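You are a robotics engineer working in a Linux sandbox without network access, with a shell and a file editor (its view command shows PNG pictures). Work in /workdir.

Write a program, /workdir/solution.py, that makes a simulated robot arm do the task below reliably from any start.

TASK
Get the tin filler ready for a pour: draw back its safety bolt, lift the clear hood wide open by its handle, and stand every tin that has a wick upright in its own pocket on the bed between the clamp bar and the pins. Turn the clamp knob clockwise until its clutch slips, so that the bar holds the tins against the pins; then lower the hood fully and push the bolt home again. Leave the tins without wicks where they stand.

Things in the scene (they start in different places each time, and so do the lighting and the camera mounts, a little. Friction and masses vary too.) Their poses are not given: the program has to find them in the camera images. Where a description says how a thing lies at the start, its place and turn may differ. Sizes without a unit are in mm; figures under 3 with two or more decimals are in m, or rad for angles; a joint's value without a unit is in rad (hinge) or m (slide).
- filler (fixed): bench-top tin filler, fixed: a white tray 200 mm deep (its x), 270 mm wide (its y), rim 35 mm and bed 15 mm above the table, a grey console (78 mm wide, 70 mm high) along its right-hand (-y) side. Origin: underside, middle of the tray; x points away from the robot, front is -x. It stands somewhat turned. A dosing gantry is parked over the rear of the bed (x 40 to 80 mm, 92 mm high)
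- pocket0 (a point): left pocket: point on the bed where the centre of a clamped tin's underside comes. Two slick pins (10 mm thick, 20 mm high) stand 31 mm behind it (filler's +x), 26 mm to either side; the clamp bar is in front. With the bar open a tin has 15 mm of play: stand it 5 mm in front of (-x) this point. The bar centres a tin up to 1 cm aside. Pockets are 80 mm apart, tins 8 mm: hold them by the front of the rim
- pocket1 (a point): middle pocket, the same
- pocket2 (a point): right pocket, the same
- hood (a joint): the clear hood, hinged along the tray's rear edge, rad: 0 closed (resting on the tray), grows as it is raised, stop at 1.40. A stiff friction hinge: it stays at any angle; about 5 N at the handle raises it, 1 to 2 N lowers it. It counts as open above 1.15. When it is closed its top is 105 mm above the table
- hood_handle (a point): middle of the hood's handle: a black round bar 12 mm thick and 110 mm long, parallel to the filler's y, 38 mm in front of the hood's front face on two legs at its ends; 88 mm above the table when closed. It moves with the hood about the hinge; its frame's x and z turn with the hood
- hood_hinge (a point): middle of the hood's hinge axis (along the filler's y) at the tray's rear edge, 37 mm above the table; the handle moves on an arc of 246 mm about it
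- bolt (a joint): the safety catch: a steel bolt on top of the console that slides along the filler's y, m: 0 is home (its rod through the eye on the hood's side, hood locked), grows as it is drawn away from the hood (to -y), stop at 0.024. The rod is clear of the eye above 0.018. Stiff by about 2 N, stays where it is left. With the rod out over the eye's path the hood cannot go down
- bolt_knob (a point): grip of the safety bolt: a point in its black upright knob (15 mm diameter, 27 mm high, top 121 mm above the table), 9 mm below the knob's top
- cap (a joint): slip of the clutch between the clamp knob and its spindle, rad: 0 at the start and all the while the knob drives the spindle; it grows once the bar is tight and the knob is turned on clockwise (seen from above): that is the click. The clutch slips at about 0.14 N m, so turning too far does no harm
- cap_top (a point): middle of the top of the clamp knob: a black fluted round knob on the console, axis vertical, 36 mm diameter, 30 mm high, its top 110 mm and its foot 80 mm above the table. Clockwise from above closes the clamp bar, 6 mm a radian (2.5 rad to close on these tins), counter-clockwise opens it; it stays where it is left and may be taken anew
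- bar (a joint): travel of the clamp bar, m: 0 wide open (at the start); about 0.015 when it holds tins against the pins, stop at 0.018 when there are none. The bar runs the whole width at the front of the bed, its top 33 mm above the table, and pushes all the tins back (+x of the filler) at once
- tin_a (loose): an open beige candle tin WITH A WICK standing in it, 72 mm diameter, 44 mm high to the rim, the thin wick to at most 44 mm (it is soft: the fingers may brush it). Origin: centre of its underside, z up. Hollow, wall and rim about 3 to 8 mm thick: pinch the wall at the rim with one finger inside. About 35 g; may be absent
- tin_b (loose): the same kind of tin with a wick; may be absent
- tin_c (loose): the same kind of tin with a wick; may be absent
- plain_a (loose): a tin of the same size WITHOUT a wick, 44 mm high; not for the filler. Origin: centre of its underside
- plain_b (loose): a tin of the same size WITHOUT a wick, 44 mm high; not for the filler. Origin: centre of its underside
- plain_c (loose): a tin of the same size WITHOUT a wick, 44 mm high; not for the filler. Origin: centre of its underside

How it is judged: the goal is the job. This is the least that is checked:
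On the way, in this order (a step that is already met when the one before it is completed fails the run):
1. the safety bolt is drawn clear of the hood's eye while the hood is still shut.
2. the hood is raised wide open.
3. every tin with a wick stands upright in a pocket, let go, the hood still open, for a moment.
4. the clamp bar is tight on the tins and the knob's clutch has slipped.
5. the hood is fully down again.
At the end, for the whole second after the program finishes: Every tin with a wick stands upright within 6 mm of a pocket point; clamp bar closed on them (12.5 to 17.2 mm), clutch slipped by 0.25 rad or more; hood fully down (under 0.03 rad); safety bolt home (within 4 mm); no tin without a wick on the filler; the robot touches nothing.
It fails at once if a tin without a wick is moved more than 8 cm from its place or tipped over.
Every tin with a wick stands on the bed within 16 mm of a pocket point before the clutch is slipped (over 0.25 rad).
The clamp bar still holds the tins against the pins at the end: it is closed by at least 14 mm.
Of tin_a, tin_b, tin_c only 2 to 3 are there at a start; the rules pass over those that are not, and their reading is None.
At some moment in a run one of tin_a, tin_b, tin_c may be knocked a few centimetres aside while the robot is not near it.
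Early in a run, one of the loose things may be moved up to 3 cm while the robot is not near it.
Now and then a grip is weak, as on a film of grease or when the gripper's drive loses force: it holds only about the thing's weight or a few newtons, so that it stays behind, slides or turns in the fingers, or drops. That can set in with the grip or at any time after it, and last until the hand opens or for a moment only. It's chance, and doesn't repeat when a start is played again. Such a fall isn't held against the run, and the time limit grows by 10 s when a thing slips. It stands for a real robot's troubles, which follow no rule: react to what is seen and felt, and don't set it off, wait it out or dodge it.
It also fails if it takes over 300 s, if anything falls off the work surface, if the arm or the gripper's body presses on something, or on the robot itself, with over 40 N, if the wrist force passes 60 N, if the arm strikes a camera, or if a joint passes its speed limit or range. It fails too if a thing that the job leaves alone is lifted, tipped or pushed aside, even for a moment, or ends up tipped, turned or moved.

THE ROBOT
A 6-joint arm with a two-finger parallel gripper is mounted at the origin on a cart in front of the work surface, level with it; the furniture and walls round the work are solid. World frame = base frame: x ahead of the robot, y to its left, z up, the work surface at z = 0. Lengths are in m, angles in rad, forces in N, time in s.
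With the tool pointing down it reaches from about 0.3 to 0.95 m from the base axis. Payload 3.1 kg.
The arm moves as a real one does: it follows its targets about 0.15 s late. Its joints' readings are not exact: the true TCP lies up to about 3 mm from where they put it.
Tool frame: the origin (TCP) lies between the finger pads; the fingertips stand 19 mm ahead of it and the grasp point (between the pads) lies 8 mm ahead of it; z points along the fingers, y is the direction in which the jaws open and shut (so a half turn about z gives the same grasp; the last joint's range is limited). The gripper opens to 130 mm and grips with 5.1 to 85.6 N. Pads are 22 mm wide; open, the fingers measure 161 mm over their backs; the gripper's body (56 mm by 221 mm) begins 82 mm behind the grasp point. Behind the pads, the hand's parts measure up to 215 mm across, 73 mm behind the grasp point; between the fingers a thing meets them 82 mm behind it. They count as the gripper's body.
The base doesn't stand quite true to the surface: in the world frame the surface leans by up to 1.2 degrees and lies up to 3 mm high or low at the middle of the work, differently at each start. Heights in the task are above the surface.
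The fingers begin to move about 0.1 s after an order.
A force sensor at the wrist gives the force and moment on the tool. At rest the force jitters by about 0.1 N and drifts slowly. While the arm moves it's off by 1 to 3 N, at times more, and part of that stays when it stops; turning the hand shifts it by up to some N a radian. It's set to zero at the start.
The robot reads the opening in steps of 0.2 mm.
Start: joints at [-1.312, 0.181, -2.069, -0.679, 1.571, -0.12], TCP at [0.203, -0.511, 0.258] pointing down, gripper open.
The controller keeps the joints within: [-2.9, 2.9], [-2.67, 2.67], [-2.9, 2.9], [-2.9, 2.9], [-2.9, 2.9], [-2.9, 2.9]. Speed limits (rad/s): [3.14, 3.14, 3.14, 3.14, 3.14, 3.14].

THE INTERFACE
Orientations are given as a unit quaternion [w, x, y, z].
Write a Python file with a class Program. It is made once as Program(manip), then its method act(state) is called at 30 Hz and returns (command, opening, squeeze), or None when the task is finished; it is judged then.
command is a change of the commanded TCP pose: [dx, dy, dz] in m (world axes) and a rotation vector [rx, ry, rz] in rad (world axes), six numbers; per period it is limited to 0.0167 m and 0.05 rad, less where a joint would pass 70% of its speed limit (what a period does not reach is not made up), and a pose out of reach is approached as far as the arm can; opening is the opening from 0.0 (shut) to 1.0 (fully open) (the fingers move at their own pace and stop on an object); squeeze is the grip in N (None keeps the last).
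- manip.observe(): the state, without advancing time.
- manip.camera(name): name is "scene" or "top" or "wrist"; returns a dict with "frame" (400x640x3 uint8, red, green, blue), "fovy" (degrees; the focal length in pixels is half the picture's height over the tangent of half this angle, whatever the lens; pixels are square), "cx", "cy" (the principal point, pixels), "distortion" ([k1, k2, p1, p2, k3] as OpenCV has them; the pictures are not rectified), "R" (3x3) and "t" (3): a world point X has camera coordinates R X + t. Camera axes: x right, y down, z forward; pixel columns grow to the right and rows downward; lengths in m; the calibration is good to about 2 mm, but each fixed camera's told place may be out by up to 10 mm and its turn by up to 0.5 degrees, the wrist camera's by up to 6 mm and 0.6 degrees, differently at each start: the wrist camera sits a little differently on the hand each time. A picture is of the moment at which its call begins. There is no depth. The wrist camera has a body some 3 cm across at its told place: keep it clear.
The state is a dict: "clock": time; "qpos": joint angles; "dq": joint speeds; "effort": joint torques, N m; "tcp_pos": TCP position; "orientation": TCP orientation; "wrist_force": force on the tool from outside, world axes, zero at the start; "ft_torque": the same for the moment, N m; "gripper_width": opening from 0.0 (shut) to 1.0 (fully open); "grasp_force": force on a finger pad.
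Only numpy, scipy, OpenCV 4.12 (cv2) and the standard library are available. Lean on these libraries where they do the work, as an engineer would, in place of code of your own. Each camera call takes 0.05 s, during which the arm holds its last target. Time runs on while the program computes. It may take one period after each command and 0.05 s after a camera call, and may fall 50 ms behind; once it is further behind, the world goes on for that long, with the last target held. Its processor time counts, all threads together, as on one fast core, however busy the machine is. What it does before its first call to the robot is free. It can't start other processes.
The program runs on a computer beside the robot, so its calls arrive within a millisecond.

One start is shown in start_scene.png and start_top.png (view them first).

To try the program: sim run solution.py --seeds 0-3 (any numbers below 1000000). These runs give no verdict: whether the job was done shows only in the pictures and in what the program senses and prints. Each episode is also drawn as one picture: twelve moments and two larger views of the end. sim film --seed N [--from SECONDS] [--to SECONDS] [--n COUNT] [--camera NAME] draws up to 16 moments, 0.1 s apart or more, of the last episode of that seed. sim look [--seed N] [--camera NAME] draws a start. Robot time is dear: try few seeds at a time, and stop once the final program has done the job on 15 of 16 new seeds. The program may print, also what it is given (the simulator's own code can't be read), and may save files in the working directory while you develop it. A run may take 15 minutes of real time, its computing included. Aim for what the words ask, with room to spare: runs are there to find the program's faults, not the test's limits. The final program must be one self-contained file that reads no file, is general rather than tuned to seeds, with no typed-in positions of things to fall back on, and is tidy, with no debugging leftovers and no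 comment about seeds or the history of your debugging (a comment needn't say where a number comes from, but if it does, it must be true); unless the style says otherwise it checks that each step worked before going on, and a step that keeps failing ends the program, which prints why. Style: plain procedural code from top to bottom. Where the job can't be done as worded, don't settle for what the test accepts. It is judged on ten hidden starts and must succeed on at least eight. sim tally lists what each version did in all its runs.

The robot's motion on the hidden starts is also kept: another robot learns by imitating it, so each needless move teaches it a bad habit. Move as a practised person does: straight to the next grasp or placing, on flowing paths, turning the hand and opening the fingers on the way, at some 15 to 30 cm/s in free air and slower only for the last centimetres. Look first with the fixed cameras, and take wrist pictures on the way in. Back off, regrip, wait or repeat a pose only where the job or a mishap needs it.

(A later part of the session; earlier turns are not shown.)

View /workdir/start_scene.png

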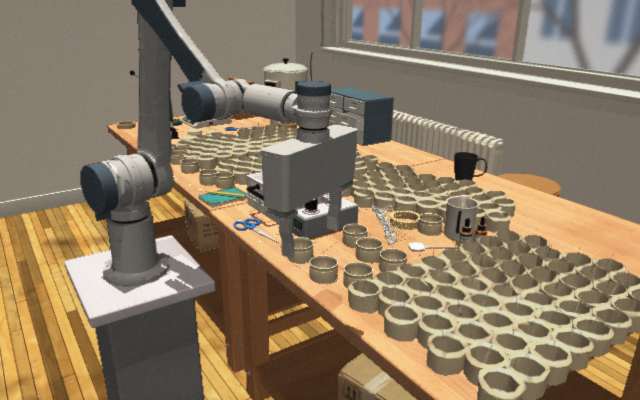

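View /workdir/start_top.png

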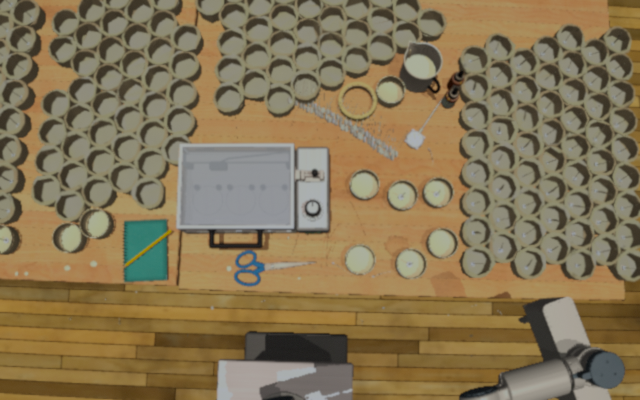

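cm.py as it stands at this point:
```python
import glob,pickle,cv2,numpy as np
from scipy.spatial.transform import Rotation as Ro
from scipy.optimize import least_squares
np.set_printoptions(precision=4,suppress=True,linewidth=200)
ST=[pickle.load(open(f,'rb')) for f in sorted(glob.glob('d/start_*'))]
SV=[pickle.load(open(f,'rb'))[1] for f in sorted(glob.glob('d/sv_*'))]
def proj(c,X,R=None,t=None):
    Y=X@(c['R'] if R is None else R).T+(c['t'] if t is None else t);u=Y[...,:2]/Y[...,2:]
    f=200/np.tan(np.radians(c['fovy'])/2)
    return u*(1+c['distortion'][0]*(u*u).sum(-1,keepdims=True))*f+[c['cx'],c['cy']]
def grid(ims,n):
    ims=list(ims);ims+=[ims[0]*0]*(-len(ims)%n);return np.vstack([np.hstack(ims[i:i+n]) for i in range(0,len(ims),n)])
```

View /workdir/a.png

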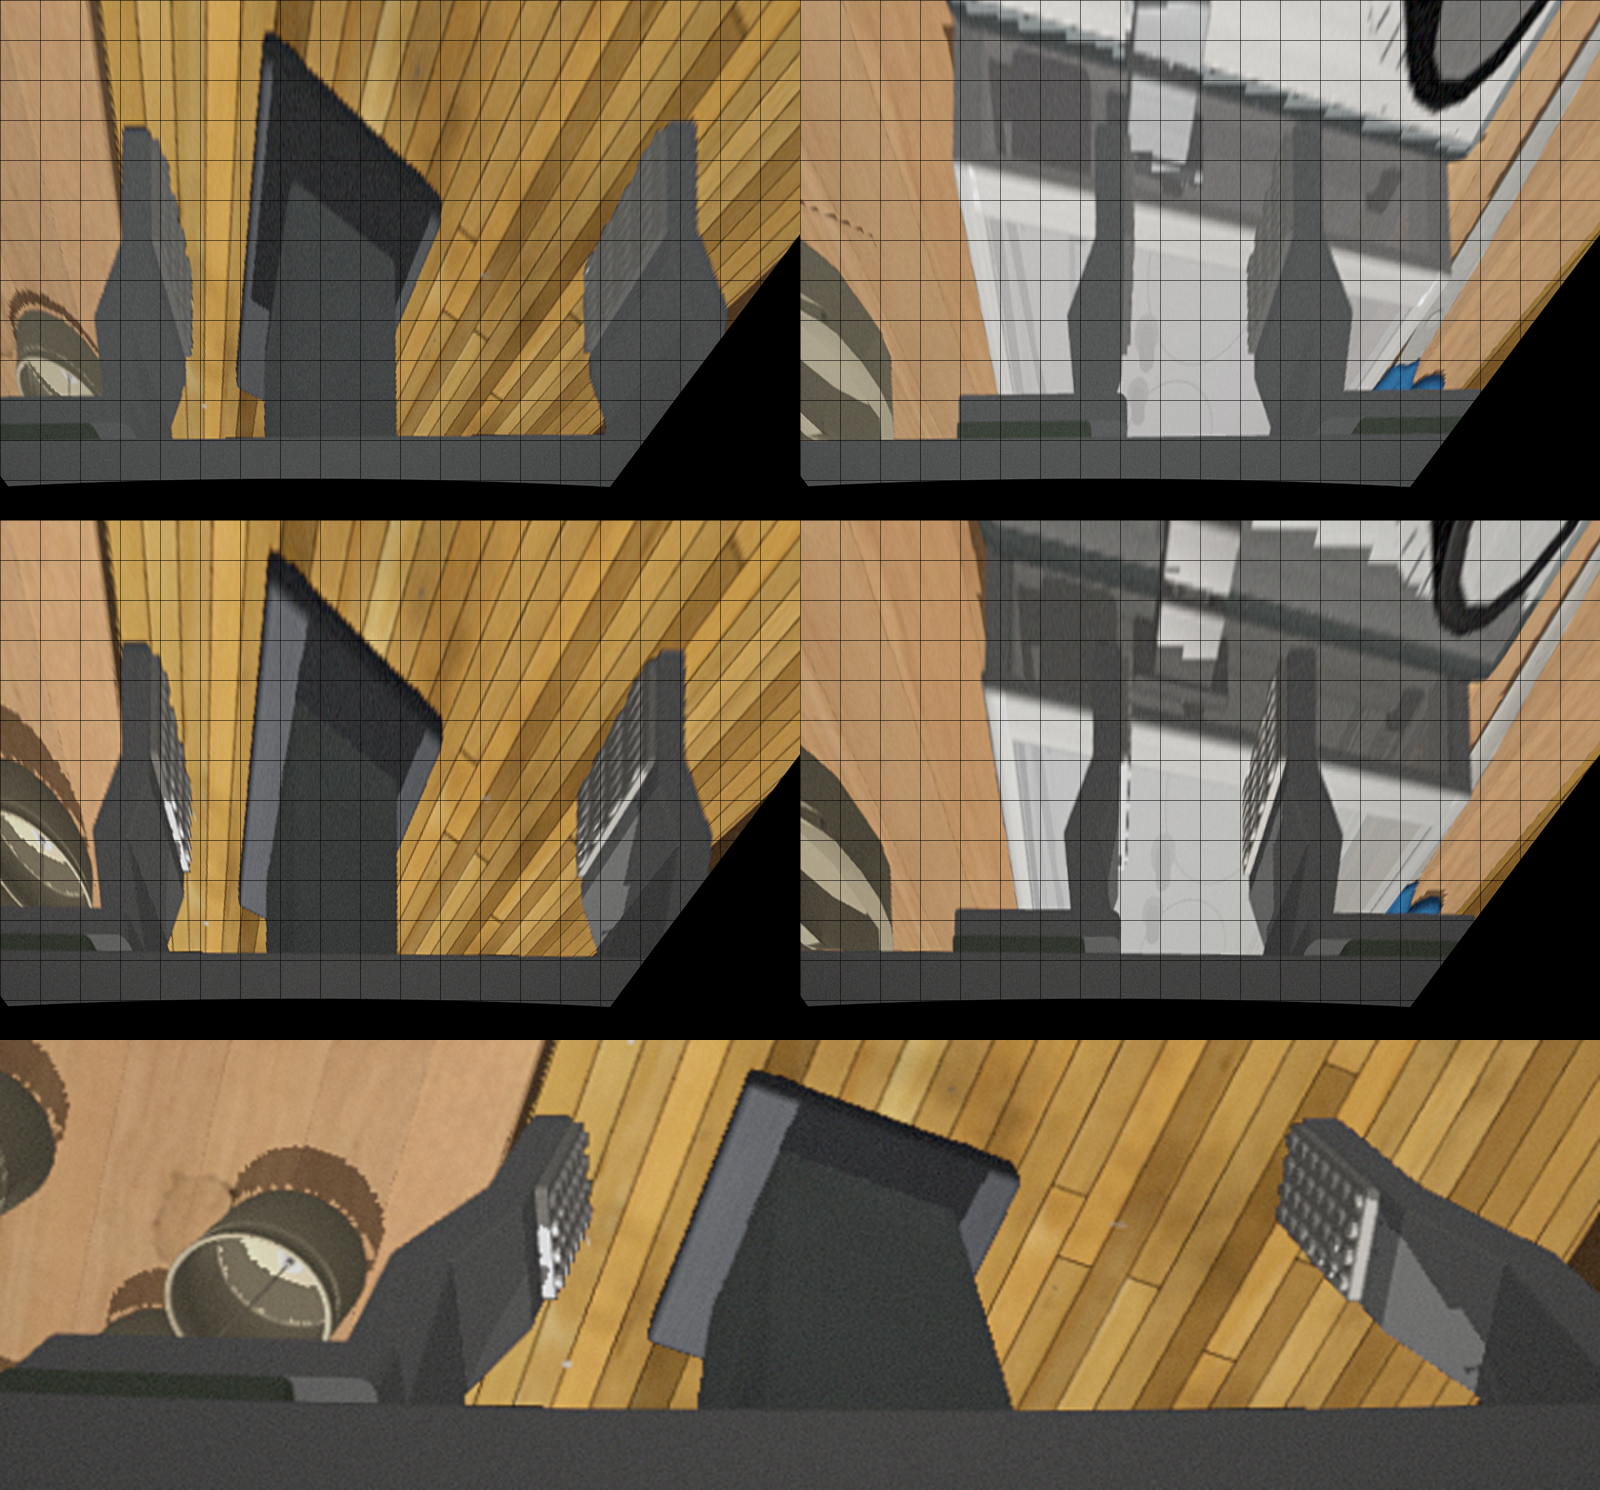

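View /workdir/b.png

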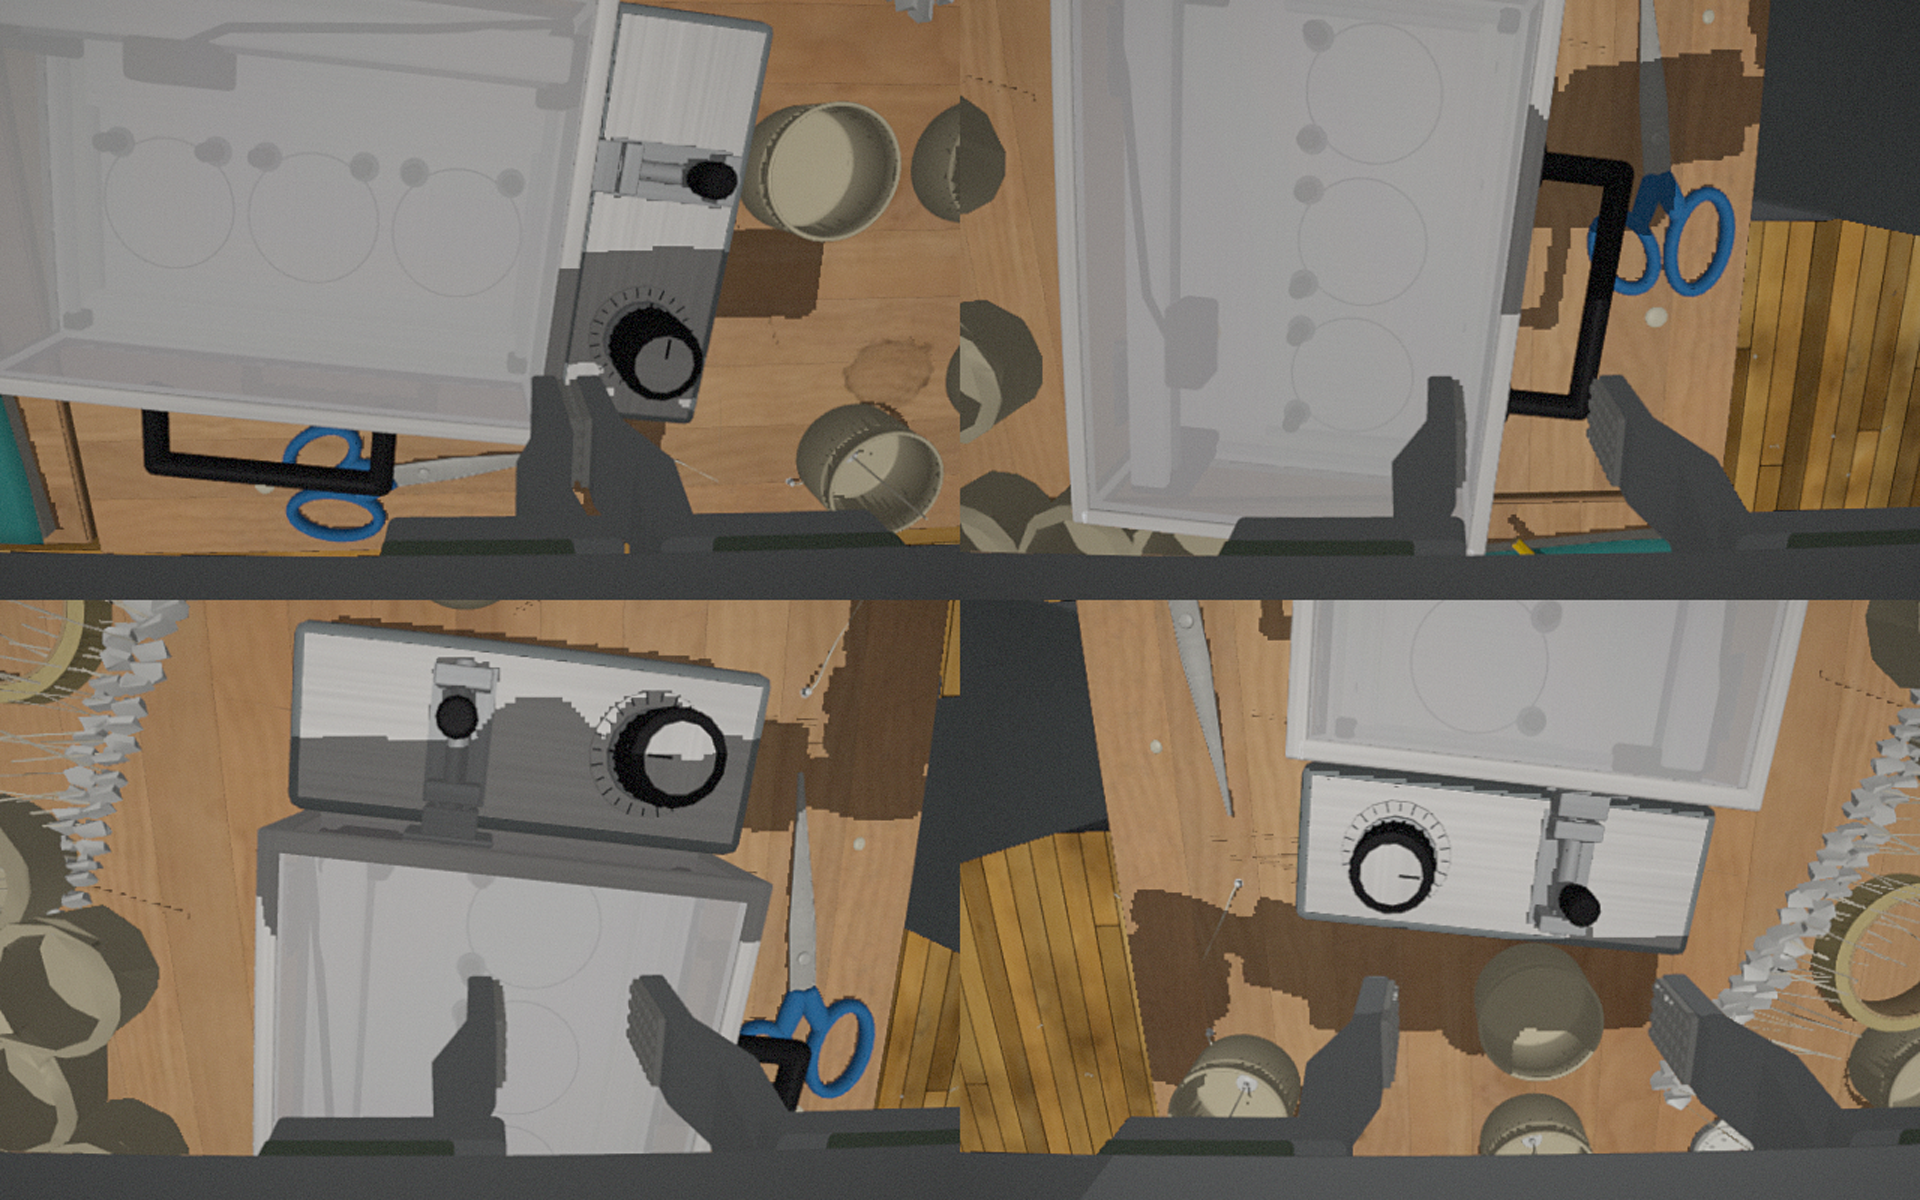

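```bash
cd /workdir; cat > ba.py <<'E'
from cm import *
obs={13:dict(k=(664,366),b=(718,180),hl=(157,461),hr=(381,481),p0=(169,202),p1=(313,217),p2=(456,232),cf=(530,443)),
15:dict(k=(1391,875),b=(1581,909),p2=(1479,661),cf=(1287,757),cr=(1760,807)),
7:dict(k=(680,757),b=(456,718),cr=(258,830),cf=(772,882),p2=(534,922)),
8:dict(p2=(1374,95),p1=(1362,241),p0=(1352,375),hr=(1618,175),hl=(1578,406))}
Z=dict(k=110,b=121,hl=88,hr=88,p0=15,p1=15,p2=15,cf=105,cr=105);N=list(Z)
def f(x):
    r=[];X=x[12:].reshape(-1,2);Rf=(Ro.from_rotvec([x[9],x[10],0])*Ro.from_euler('z',x[11])).as_matrix();D=Ro.from_rotvec(x[3:6]).as_matrix()
    for i,o in obs.items():
        c=SV[0][i]
        for n,(u,v) in o.items():
            P=Rf@np.r_[X[N.index(n)],Z[n]/1000]+x[6:9]
            r+=list(proj(c,P,D@c['R'],D@c['t']+x[:3])-((np.array([u%960,v%600])+.5)/1.5-.5))
    return np.r_[r,x[:3]/.004,x[3:6]/.006,x[8]/.003,x[9:11]/.015,1e4*(X[2,0]+.1407),1e4*(X[3,0]+.1407),1e4*(X[2,1]+X[3,1])]
x=np.zeros(12+18);x[6:8]=.55,.1
r=least_squares(f,x);print(r.x[:12],r.fun.std(),dict(zip(N,(r.x[12:].reshape(-1,2)*1000).round(1).tolist())))
E
python3 ba.py
```

```text
[ 0.0035  0.0037  0.0003 -0.0001 -0.0052 -0.0099  0.5612  0.0934  0.0003  0.0163 -0.0053 -0.1157] 1.6166705525838263 {'k': [-57.7, -177.5], 'b': [23.8, -181.1], 'hl': [-140.7, 55.5], 'hr': [-140.7, -55.5], 'p0': [-23.8, 79.3], 'p1': [-24.0, -1.5], 'p2': [-24.8, -81.4], 'cf': [-104.4, -131.4], 'cr': [95.4, -133.0]}
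```

```bash
cd /workdir; cat > vis.py <<'E'
"""Makes the tin filler ready for a pour: bolt, hood, tins, clamp, hood, bolt.

Lengths are in m and angles in rad. A pose is [x, y, z, lean_x, lean_y, yaw]: a turn by yaw about
the vertical, then a lean by the rotation vector (lean_x, lean_y, 0).
"""
from types import SimpleNamespace

import cv2
import numpy as np
from scipy.interpolate import BSpline
from scipy.ndimage import gaussian_filter1d
from scipy.spatial.transform import Rotation

cv2.setNumThreads(1)

# The filler in its own frame, and the tins.
KNOB = np.array([-0.057, -0.176, 0.110])
DISC_RADIUS = 0.0143
BOLT = np.array([0.025, -0.180, 0.112])
BOLT_STROKE = 0.024
HINGE = np.array([0.100, 0.0, 0.037])
HANDLE_ARM = np.array([-0.2407, 0.0, 0.051])
LEG_Y = 0.055
HOOD_STOP = 1.40
POCKETS = np.array([[-0.023, y, 0.015] for y in (-0.08, 0.0, 0.08)])
BED = 0.015
TIN_RADIUS, RIM_INSIDE, TIN_HEIGHT = 0.036, 0.0335, 0.044

# The outline of the open hand in the tool frame, mm.
HAND = np.array([10.5, 19, 72.5, -9, 11, 80, -31, 80, -11, 65.5, 28, -74, 19.])

X, Y, Z = np.eye(3)
FLIP = np.diag([1.0, -1.0, -1.0])


# ---------------------------------------------------------------- geometry

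def turn(vector):
    return cv2.Rodrigues(np.array(vector, float))[0]


def axes(pose):
    return turn([pose[3], pose[4], 0]) @ turn(pose[5] * Z)


def to_world(pose, points):
    return np.asarray(points) @ axes(pose).T + pose[:3]


def to_local(pose, points):
    return (np.asarray(points) - pose[:3]) @ axes(pose)


def unit(vectors):
    return vectors / (np.linalg.norm(vectors, axis=-1, keepdims=True) + 1e-12)


def spokes(count):
    angles = np.arange(count) * 2 * np.pi / count
    return np.c_[np.cos(angles), np.sin(angles), np.zeros(count)]


def handle_at(hood):
    return HINGE + turn(hood * Y) @ HANDLE_ARM


# ---------------------------------------------------------------- pictures

def make_view(shot, mount=np.zeros(6)):
    """A picture and its camera; mount is the error of the told camera pose, in camera axes."""
    R = axes(mount) @ shot["R"]
    t = to_world(mount, shot["t"])
    return SimpleNamespace(rgb=shot["frame"].astype(np.float32), R=R, t=t, eye=-R.T @ t,
                           focal=shot["frame"].shape[0] / 2 / np.tan(np.radians(shot["fovy"]) / 2),
                           centre=np.array([shot["cx"], shot["cy"]]), k1=shot["distortion"][0],
                           clear=np.ones(shot["frame"].shape[:2], np.float32))


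def project(view, points):
    seen = points @ view.R.T + view.t
    u, v = seen[..., 0] / seen[..., 2], seen[..., 1] / seen[..., 2]
    scale = view.focal * (1 + view.k1 * np.minimum(u * u + v * v, 2))
    return np.stack([u * scale + view.centre[0], v * scale + view.centre[1]], -1)


def sample(image, pixels):
    """The image's values at a list or a grid of pixels; zero outside the picture."""
    if pixels.ndim == 2:
        return sample(image, pixels[None])[0]
    return cv2.remap(image, pixels.astype(np.float32), None, cv2.INTER_LINEAR)


def plane_grid(low, high, height, step):
    x, y = np.meshgrid(np.arange(low[0], high[0], step), np.arange(low[1], high[1], step), indexing="ij")
    return np.stack([x, y, np.full_like(x, height)], -1)


def lightness(rgb):
    return np.maximum(np.maximum(rgb[..., 0], rgb[..., 1]), rgb[..., 2])


def fit_outline(view, image, outline, guess, covariance, reaches, contrast):
    """Fits a model's outline to the edges of an image.

    outline(x) gives world points and, for each, the direction in which the image gets brighter.
    Each round looks for edges within one of the reaches (pixels). Returns the parameters, their
    covariance, and the share of the outline that lies on an edge.
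    """
    x = np.array(guess, float)
    prior = np.linalg.inv(covariance)
    for reach in reaches:
        points, outward = outline(x)
        pixels = project(view, points)
        normals = unit(project(view, points + 1e-4 * outward) - pixels)
        steps = np.arange(-reach - 1, reach + 1.1, 0.5)
        lines = pixels[:, None] + steps[:, None] * normals[:, None]
        profile = sample(image, lines)
        slope = profile[:, 4:] - profile[:, :-4]
        clear = sample(view.clear, lines) > 0.99
        slope *= clear[:, 4:] & clear[:, :-4]
        peak = slope.max(1, keepdims=True)
        near = abs(steps[2:-2] - steps[2:-2][slope.argmax(1), None]) <= 1.5
        mass = np.maximum(slope - 0.5 * peak, 0) * near + 1e-9
        offset = mass @ steps[2:-2] / mass.sum(1)
        found = (peak[:, 0] > contrast) & clear[:, len(steps) // 2]
        jacobian = np.stack([((project(view, outline(x + 1e-5 * e)[0]) - pixels) * normals).sum(1) / 1e-5
                             for e in np.eye(len(x))], 1)
        change = np.zeros(len(x))
        for scale in (reach, reach / 2, reach / 4, reach / 4):
            weight = 0.5 * found / (1 + ((offset - jacobian @ change) / scale) ** 2) ** 2
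            information = prior + jacobian.T * weight @ jacobian
            change = np.linalg.solve(information, jacobian.T * weight @ offset + prior @ (guess - x))
        x += change
    return x, np.linalg.inv(information), np.mean(found & (abs(offset - jacobian @ change) < 1.2))


def join(parts):
    return np.vstack([p for p, _ in parts]), np.vstack([n for _, n in parts])


def placed(pose, outline):
    R = axes(pose)
    return outline[0] @ R.T + pose[:3], outline[1] @ R.T


def across(eye, points, tangents, outward):
    """An outline whose outward directions are square to both the edge and the line of sight."""
    normals = unit(np.cross(tangents, points - eye))
    return points, normals * np.sign((normals * outward).sum(-1, keepdims=True))


def line_outline(eye, start, end, outward, count):
    return across(eye, np.linspace(start, end, count + 2)[1:-1], np.subtract(end, start), outward)


def rod_outline(eye, start, end, radius, count):
    points = np.linspace(start, end, count)
    side = unit(np.cross(end - start, points - eye))
    return join([(points + radius * side, side), (points - radius * side, -side)])


def post_outline(eye, centre, radius, foot, top, count):
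    """An upright cylinder seen from above."""
    out = spokes(count)
    points = centre + radius * out
    points[:, 2] = np.where(((eye - points) * out).sum(1) > 0, foot, top)
    return across(eye, points, np.cross(Z, out), out)


def knob_outline(eye):
    out = spokes(36)
    return join([post_outline(eye, KNOB, 0.018, 0.080, 0.110, 20),
                 across(eye, KNOB + DISC_RADIUS * out, np.cross(Z, out), -out)])


def bolt_outline(eye, drawn):
    return post_outline(eye, BOLT - drawn * Y, 0.0075, 0.094, 0.121, 28)


def handle_outline(eye, hood):
    middle, back = handle_at(hood), turn(hood * Y) @ X
    legs = [rod_outline(eye, middle + y * Y + 0.010 * back, middle + y * Y + 0.022 * back, 0.006, 6)
            for y in (-LEG_Y, LEG_Y)]
    return join([rod_outline(eye, middle - 0.045 * Y, middle + 0.045 * Y, 0.006, 20)] + legs)


def hand_outline(eye):
    a, tip, y1, z1, a2, y2, z2, y3, b, yi, bx, bz, zi = HAND / 1000
    parts = []
    for s in (-1, 1):
        parts += [line_outline(eye, [a, s * .066, tip], [a, s * .072, tip], Z, 6),
                  line_outline(eye, [a, s * y1, tip], [a, s * y1, z1], s * Y, 10),
                  line_outline(eye, [a, s * y1, z1], [a2, s * y2, z2], s * Y, 12),
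                  line_outline(eye, [a, s * yi, zi], [b, s * yi, zi], -s * Y, 8),
                  line_outline(eye, [b, s * yi, zi], [b, s * yi, -.008], -s * Y, 10)]
    parts += [line_outline(eye, [a2, -y2, z2], [a2, -y3, -.05], -Y, 8),
              line_outline(eye, [bx, -.048, bz], [bx, -.036, bz], X, 8),
              line_outline(eye, [bx, .002, bz], [bx, .036, bz], X, 16)]
    return join(parts)


def calibrate_mount(shot, tcp, tool):
    """The error of the wrist camera's told pose, from the grey open hand against the warm wood."""
    view = make_view(shot)
    R, t = view.R @ tool, view.R @ tcp + view.t
    points, outward = hand_outline(-R.T @ t)
    outline = points @ R.T + t, outward @ R.T
    view.R, view.t = np.eye(3), np.zeros(3)
    warmth = view.rgb[..., 0] - view.rgb[..., 2]
    mount, _, share = fit_outline(view, np.minimum(warmth, 60), lambda x: placed(x, outline), np.zeros(6),
                                  np.diag([0.003] * 3 + [0.005] * 3) ** 2, (30, 16, 8, 4, 3, 3), 8)
    return mount, share


def find_filler(view):
    """The filler's pose from the top camera, by its black handle and knobs and its pale top."""
    step, half = 0.003, 0.225
    grid = plane_grid((0.2, -0.55), (1.0, 0.6), 0.1, step)
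    rgb = sample(view.rgb, project(view, grid))
    pale = cv2.GaussianBlur(rgb[..., 2] / (rgb[..., 0] + 10), (0, 0), 1)
    light = np.log(lightness(rgb) + 20)
    dark = cv2.morphologyEx(light, cv2.MORPH_BLACKHAT, np.ones((9, 9), np.uint8))
    patch = cv2.blur(np.minimum(pale, 0.9), (110, 66))
    i, j = np.unravel_index(patch.argmax(), patch.shape)
    marks = np.vstack([handle_at(0) + np.linspace(-LEG_Y, LEG_Y, 14)[:, None] * Y,
                       [handle_at(0) + [x, y, 0] for x in (0.01, 0.02, 0.03) for y in (-LEG_Y, LEG_Y)],
                       KNOB + 0.0165 * spokes(10), BOLT + 0.003 * spokes(4)])
    origins = plane_grid((i - 20, j - 20), (i + 20, j + 45), 0, 1).reshape(-1, 3)
    yaws = np.arange(-0.5, 0.51, 0.025)
    scores = np.array([sample(dark, (origins[:, None] + marks @ turn(yaw * Z).T / step)[..., 1::-1]).mean(1)
                       for yaw in yaws])
    k, n = np.unravel_index(scores.argmax(), scores.shape)
    guess = np.r_[grid[0, 0, :2] + step * origins[n, :2], 0, 0, 0, yaws[k]]
    eye = to_local(guess, view.eye)
    outline = join([knob_outline(eye), bolt_outline(eye, 0), handle_outline(eye, 0)])
    pose, _, share = fit_outline(view, lightness(view.rgb), lambda x: placed(x, outline), guess,
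                                 np.diag([0.01, 0.01, 1e-4, 1e-4, 1e-4, 0.05]) ** 2, (3, 2, 2), 10)
    return pose, share


def ring_score(rgb, step):
    """For each pixel of a plan view, how well the edges round it follow a tin's rim (up to 1)."""
    logs = np.log(rgb + 10)
    image = cv2.transform(logs, np.array([[0.33, 0.33, 0.33], [2, -2, 0]], np.float32))
    gx, gy = cv2.Sobel(image, -1, 1, 0), cv2.Sobel(image, -1, 0, 1)
    xx, yy, xy = [a[..., 0] + a[..., 1] for a in (gx * gx, gy * gy, gx * gy)]
    energy = xx + yy + 0.1
    size = int(TIN_RADIUS / step) + 2
    y, x = np.mgrid[-size:size + 1, -size:size + 1] * step
    ring = np.exp(-((np.hypot(x, y) - 0.0348) / 0.002) ** 2)
    ring, angle = ring / ring.sum(), 2 * np.arctan2(y, x)
    return (cv2.filter2D((xx - yy) / energy, -1, ring * np.cos(angle), borderType=cv2.BORDER_CONSTANT)
            + cv2.filter2D(2 * xy / energy, -1, ring * np.sin(angle), borderType=cv2.BORDER_CONSTANT))
E
cat > t1.py <<'E'
from cm import *
from vis import *
import time
def tool(st): return Ro.from_quat(st['orientation'],scalar_first=True).as_matrix()
ims=[];M=[]
def show(v,F,step,lo=(-.27,-.6),hi=(.25,-.18),th=.3):
    t=time.time();g=plane_grid(lo,hi,.044,step);rgb=sample(v.rgb,project(v,to_world(F,g)));s=ring_score(rgb,step);t=time.time()-t
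    im=cv2.resize(rgb[...,::-1].astype(np.uint8),None,fx=step*1000,fy=step*1000)[:518,:418].copy()
    pk=np.argwhere((s==cv2.dilate(s,np.ones((int(.07/step),)*2)))&(s>th))
    for i,j in pk:
        c=(int(j*step*1000),int(i*step*1000));cv2.circle(im,c,39,(0,0,255));cv2.putText(im,'%.2f'%s[i,j],(c[0]-20,c[1]-8),0,.55,(255,0,0),2)
    return im
for d in ST:
    t=time.time();m,s=calibrate_mount(d['wrist'],d['st']['tcp_pos'],tool(d['st']));t1=time.time();v=make_view(d['top']);F,s2=find_filler(v)
    print(m*1000,round(s,2),F,round(s2,2),round(t1-t,3),round(time.time()-t1,3));M.append(m)
    ims.append(show(v,F,.002))
print(np.mean(M,0)*1000,np.std(M,0)*1000)
cv2.imwrite('a.png',grid(ims,5));ims=[]
for P in SV:
    m,s=calibrate_mount(P[1],P[1]['st']['tcp_pos'],tool(P[1]['st']));F,_=find_filler(make_view(P[0]));print(m*1000,F)
    for i in (2,3,4,5,15): ims.append(show(make_view(P[i],m),F,.0015))
    C=np.diag([.012,.012,.003,.012,.012,.012])**2
    for i in (4,5,6,7,8,9,13,14,15):
        v=make_view(P[i],m);v.clear[335:]=0;e=to_local(F,v.eye);o=join([knob_outline(e), bolt_outline(e, 0), handle_outline(e, 0)])
        C=C+np.diag([.0005]*3+[0]*3)**2
        F,C,s=fit_outline(v,np.minimum(lightness(v.rgb),100),lambda x:placed(x,o),F,C,(20,10,5,3,3) if i==4 else (8,4,3,3),15);print(i,F*1000,round(s,2))
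cv2.imwrite('b.png',grid(ims,5))
E
python3 t1.py
```

View /workdir/a.png

View /workdir/b.png

```text
[-2.1564  0.9366 -2.198  -1.3026 -0.2505  1.2866] 0.56 [0.5541 0.1404 0.     0.     0.     0.083 ] 0.9 0.018 0.119
[ 2.8393  2.0603 -2.1481 -0.9294  1.1629 -2.4132] 0.57 [ 0.5702  0.0899  0.      0.      0.     -0.1391] 0.94 0.008 0.122
[ 1.9398  2.5104 -0.125  -1.134   4.3092  7.0001] 0.56 [ 0.5601  0.0951  0.     -0.     -0.     -0.1128] 0.91 0.009 0.117
[ 1.3617 -0.9936 -3.9154 -0.4539  1.8879  1.0547] 0.56 [ 0.545   0.0819 -0.      0.      0.      0.0024] 0.86 0.009 0.116
[  1.8299  -2.1603 -13.3233   4.151    2.1827   2.7341] 0.38 [ 0.5686  0.1176 -0.     -0.     -0.     -0.0702] 0.9 0.009 0.117
[  0.5909  -0.3369 -10.6865   2.7417   0.3238  -4.2607] 0.37 [ 0.5671  0.1063 -0.      0.     -0.     -0.1192] 0.87 0.008 0.119
[ 2.917  -0.1823 -5.2825 -1.1575  2.6926 -0.1358] 0.55 [ 0.5614  0.0934 -0.      0.     -0.     -0.0435] 0.99 0.009 0.118
[ 0.0772 -0.7718 -3.4642 -0.3517  0.8441 -0.245 ] 0.56 [ 0.5642  0.1233  0.      0.      0.     -0.0769] 0.93 0.008 0.118
[-0.7453  0.3349 -3.0496 -1.0627  3.4216  7.5833] 0.59 [ 0.555   0.1252 -0.      0.      0.      0.0412] 0.97 0.008 0.117
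[ 3.5724 -0.9696 -3.387   0.2428  4.1468  3.677 ] 0.56 [ 0.5835  0.0974 -0.      0.      0.      0.0394] 0.87 0.009 0.115
[-1.8574  0.9666  1.617  -1.4364 -1.1916  0.932 ] 0.57 [ 0.5625  0.0917 -0.      0.     -0.     -0.1053] 0.91 0.009 0.116
[ 0.6335 -1.9676 -5.532   0.4272  2.3711  2.8756] 0.58 [ 0.5514  0.1344 -0.      0.     -0.     -0.0888] 0.86 0.008 0.116
[ 2.9854  2.3884  1.1379 -1.2533  4.4698  6.494 ] 0.56 [ 0.5349  0.1034 -0.      0.     -0.     -0.1167] 0.83 0.009 0.12
[ 4.0203 -0.6159 -4.133   0.1853  5.6477  5.9882] 0.56 [ 0.5811  0.1274 -0.      0.     -0.     -0.0777] 0.99 0.008 0.117
[ 1.2863  0.0857 -3.8921 -0.0953  2.287   2.3265] [1.8827 1.4555 3.9342 1.5851 1.9082 3.4405]
[ 2.8472  2.0388 -2.128  -1.0052  1.1234 -2.547 ] [ 0.5702  0.0899  0.      0.      0.     -0.1389]
4 [ 564.214    94.084     0.2156   -0.9558   -0.2795 -140.2583] 0.03
5 [ 566.6137   90.4423    2.3469   -1.0541    5.5651 -149.9227] 0.2
6 [ 567.2768   90.3052    1.4824    1.0336    3.047  -153.6568] 0.21
7 [ 566.4901   91.7886    0.6484    4.6483    6.4006 -150.4751] 0.2
8 [ 562.7865   91.6764    0.3296    7.3118   12.7196 -137.9514] 0.19
9 [ 562.4287   91.2199   -0.154     6.8102   12.4076 -137.0206] 0.31
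13 [ 562.085    90.2438    0.1504    5.1622   11.4175 -138.5375] 0.22
14 [ 561.9368   89.1464   -0.4154    5.3357   11.951  -138.7398] 0.21
15 [ 562.4018   89.152    -0.4314    4.8061   12.246  -138.3958] 0.2
[-2.1758  0.9546 -2.2117 -1.3157 -0.3214  1.1513] [0.5542 0.1404 0.     0.     0.     0.0831]
4 [554.1505 140.3826   0.0001   0.       0.      83.0728] 0.0
5 [557.5203 139.6635  -0.0923   0.0533   1.0629  83.096 ] 0.07
6 [557.701  140.2582  -0.5117   1.1989   1.428   82.2814] 0.01
7 [557.8983 140.187   -0.4861   1.0723   1.3103  82.1656] 0.01
8 [559.7305 140.2744  -1.0381   0.2745  -3.6773  76.3367] 0.18
9 [559.8834 140.1918  -0.4273  -0.1884  -1.6599  76.1965] 0.16
13 [557.8256 141.2188   2.5542   7.2625   3.7223  74.5329] 0.16
14 [557.2443 141.432    3.0948   8.9296   3.654   75.0892] 0.16
15 [557.3631 141.4103   3.1361   8.5538   3.7785  75.2743] 0.03
[ 1.9466  2.5074 -0.0068 -1.0776  4.3366  7.1368] [ 0.5601  0.0951  0.     -0.     -0.     -0.1128]
4 [ 551.2616   94.1659    0.0613   -0.1618   -0.7205 -114.2374] 0.04
5 [ 552.2391   92.7684    0.8386   -0.3376    1.6153 -114.2901] 0.2
6 [ 552.0482   93.0302    0.1005    1.4117    2.4778 -112.6037] 0.19
7 [ 549.7647   93.7658   -1.8205    0.4256    2.4111 -105.8037] 0.28
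8 [ 550.5988   93.0788   -2.0107   -2.0814    1.2128 -106.9933] 0.33
9 [ 551.2806   92.9772   -1.5203   -2.0577    0.6667 -106.9249] 0.33
13 [ 550.3248   92.0257   -0.3748   -4.8783    0.4368 -108.1944] 0.23
14 [ 549.7788   91.3828    0.6111   -4.8935    0.631  -107.5139] 0.29
15 [ 549.7497   91.2584    0.6036   -4.5712    0.5194 -107.5879] 0.18
```

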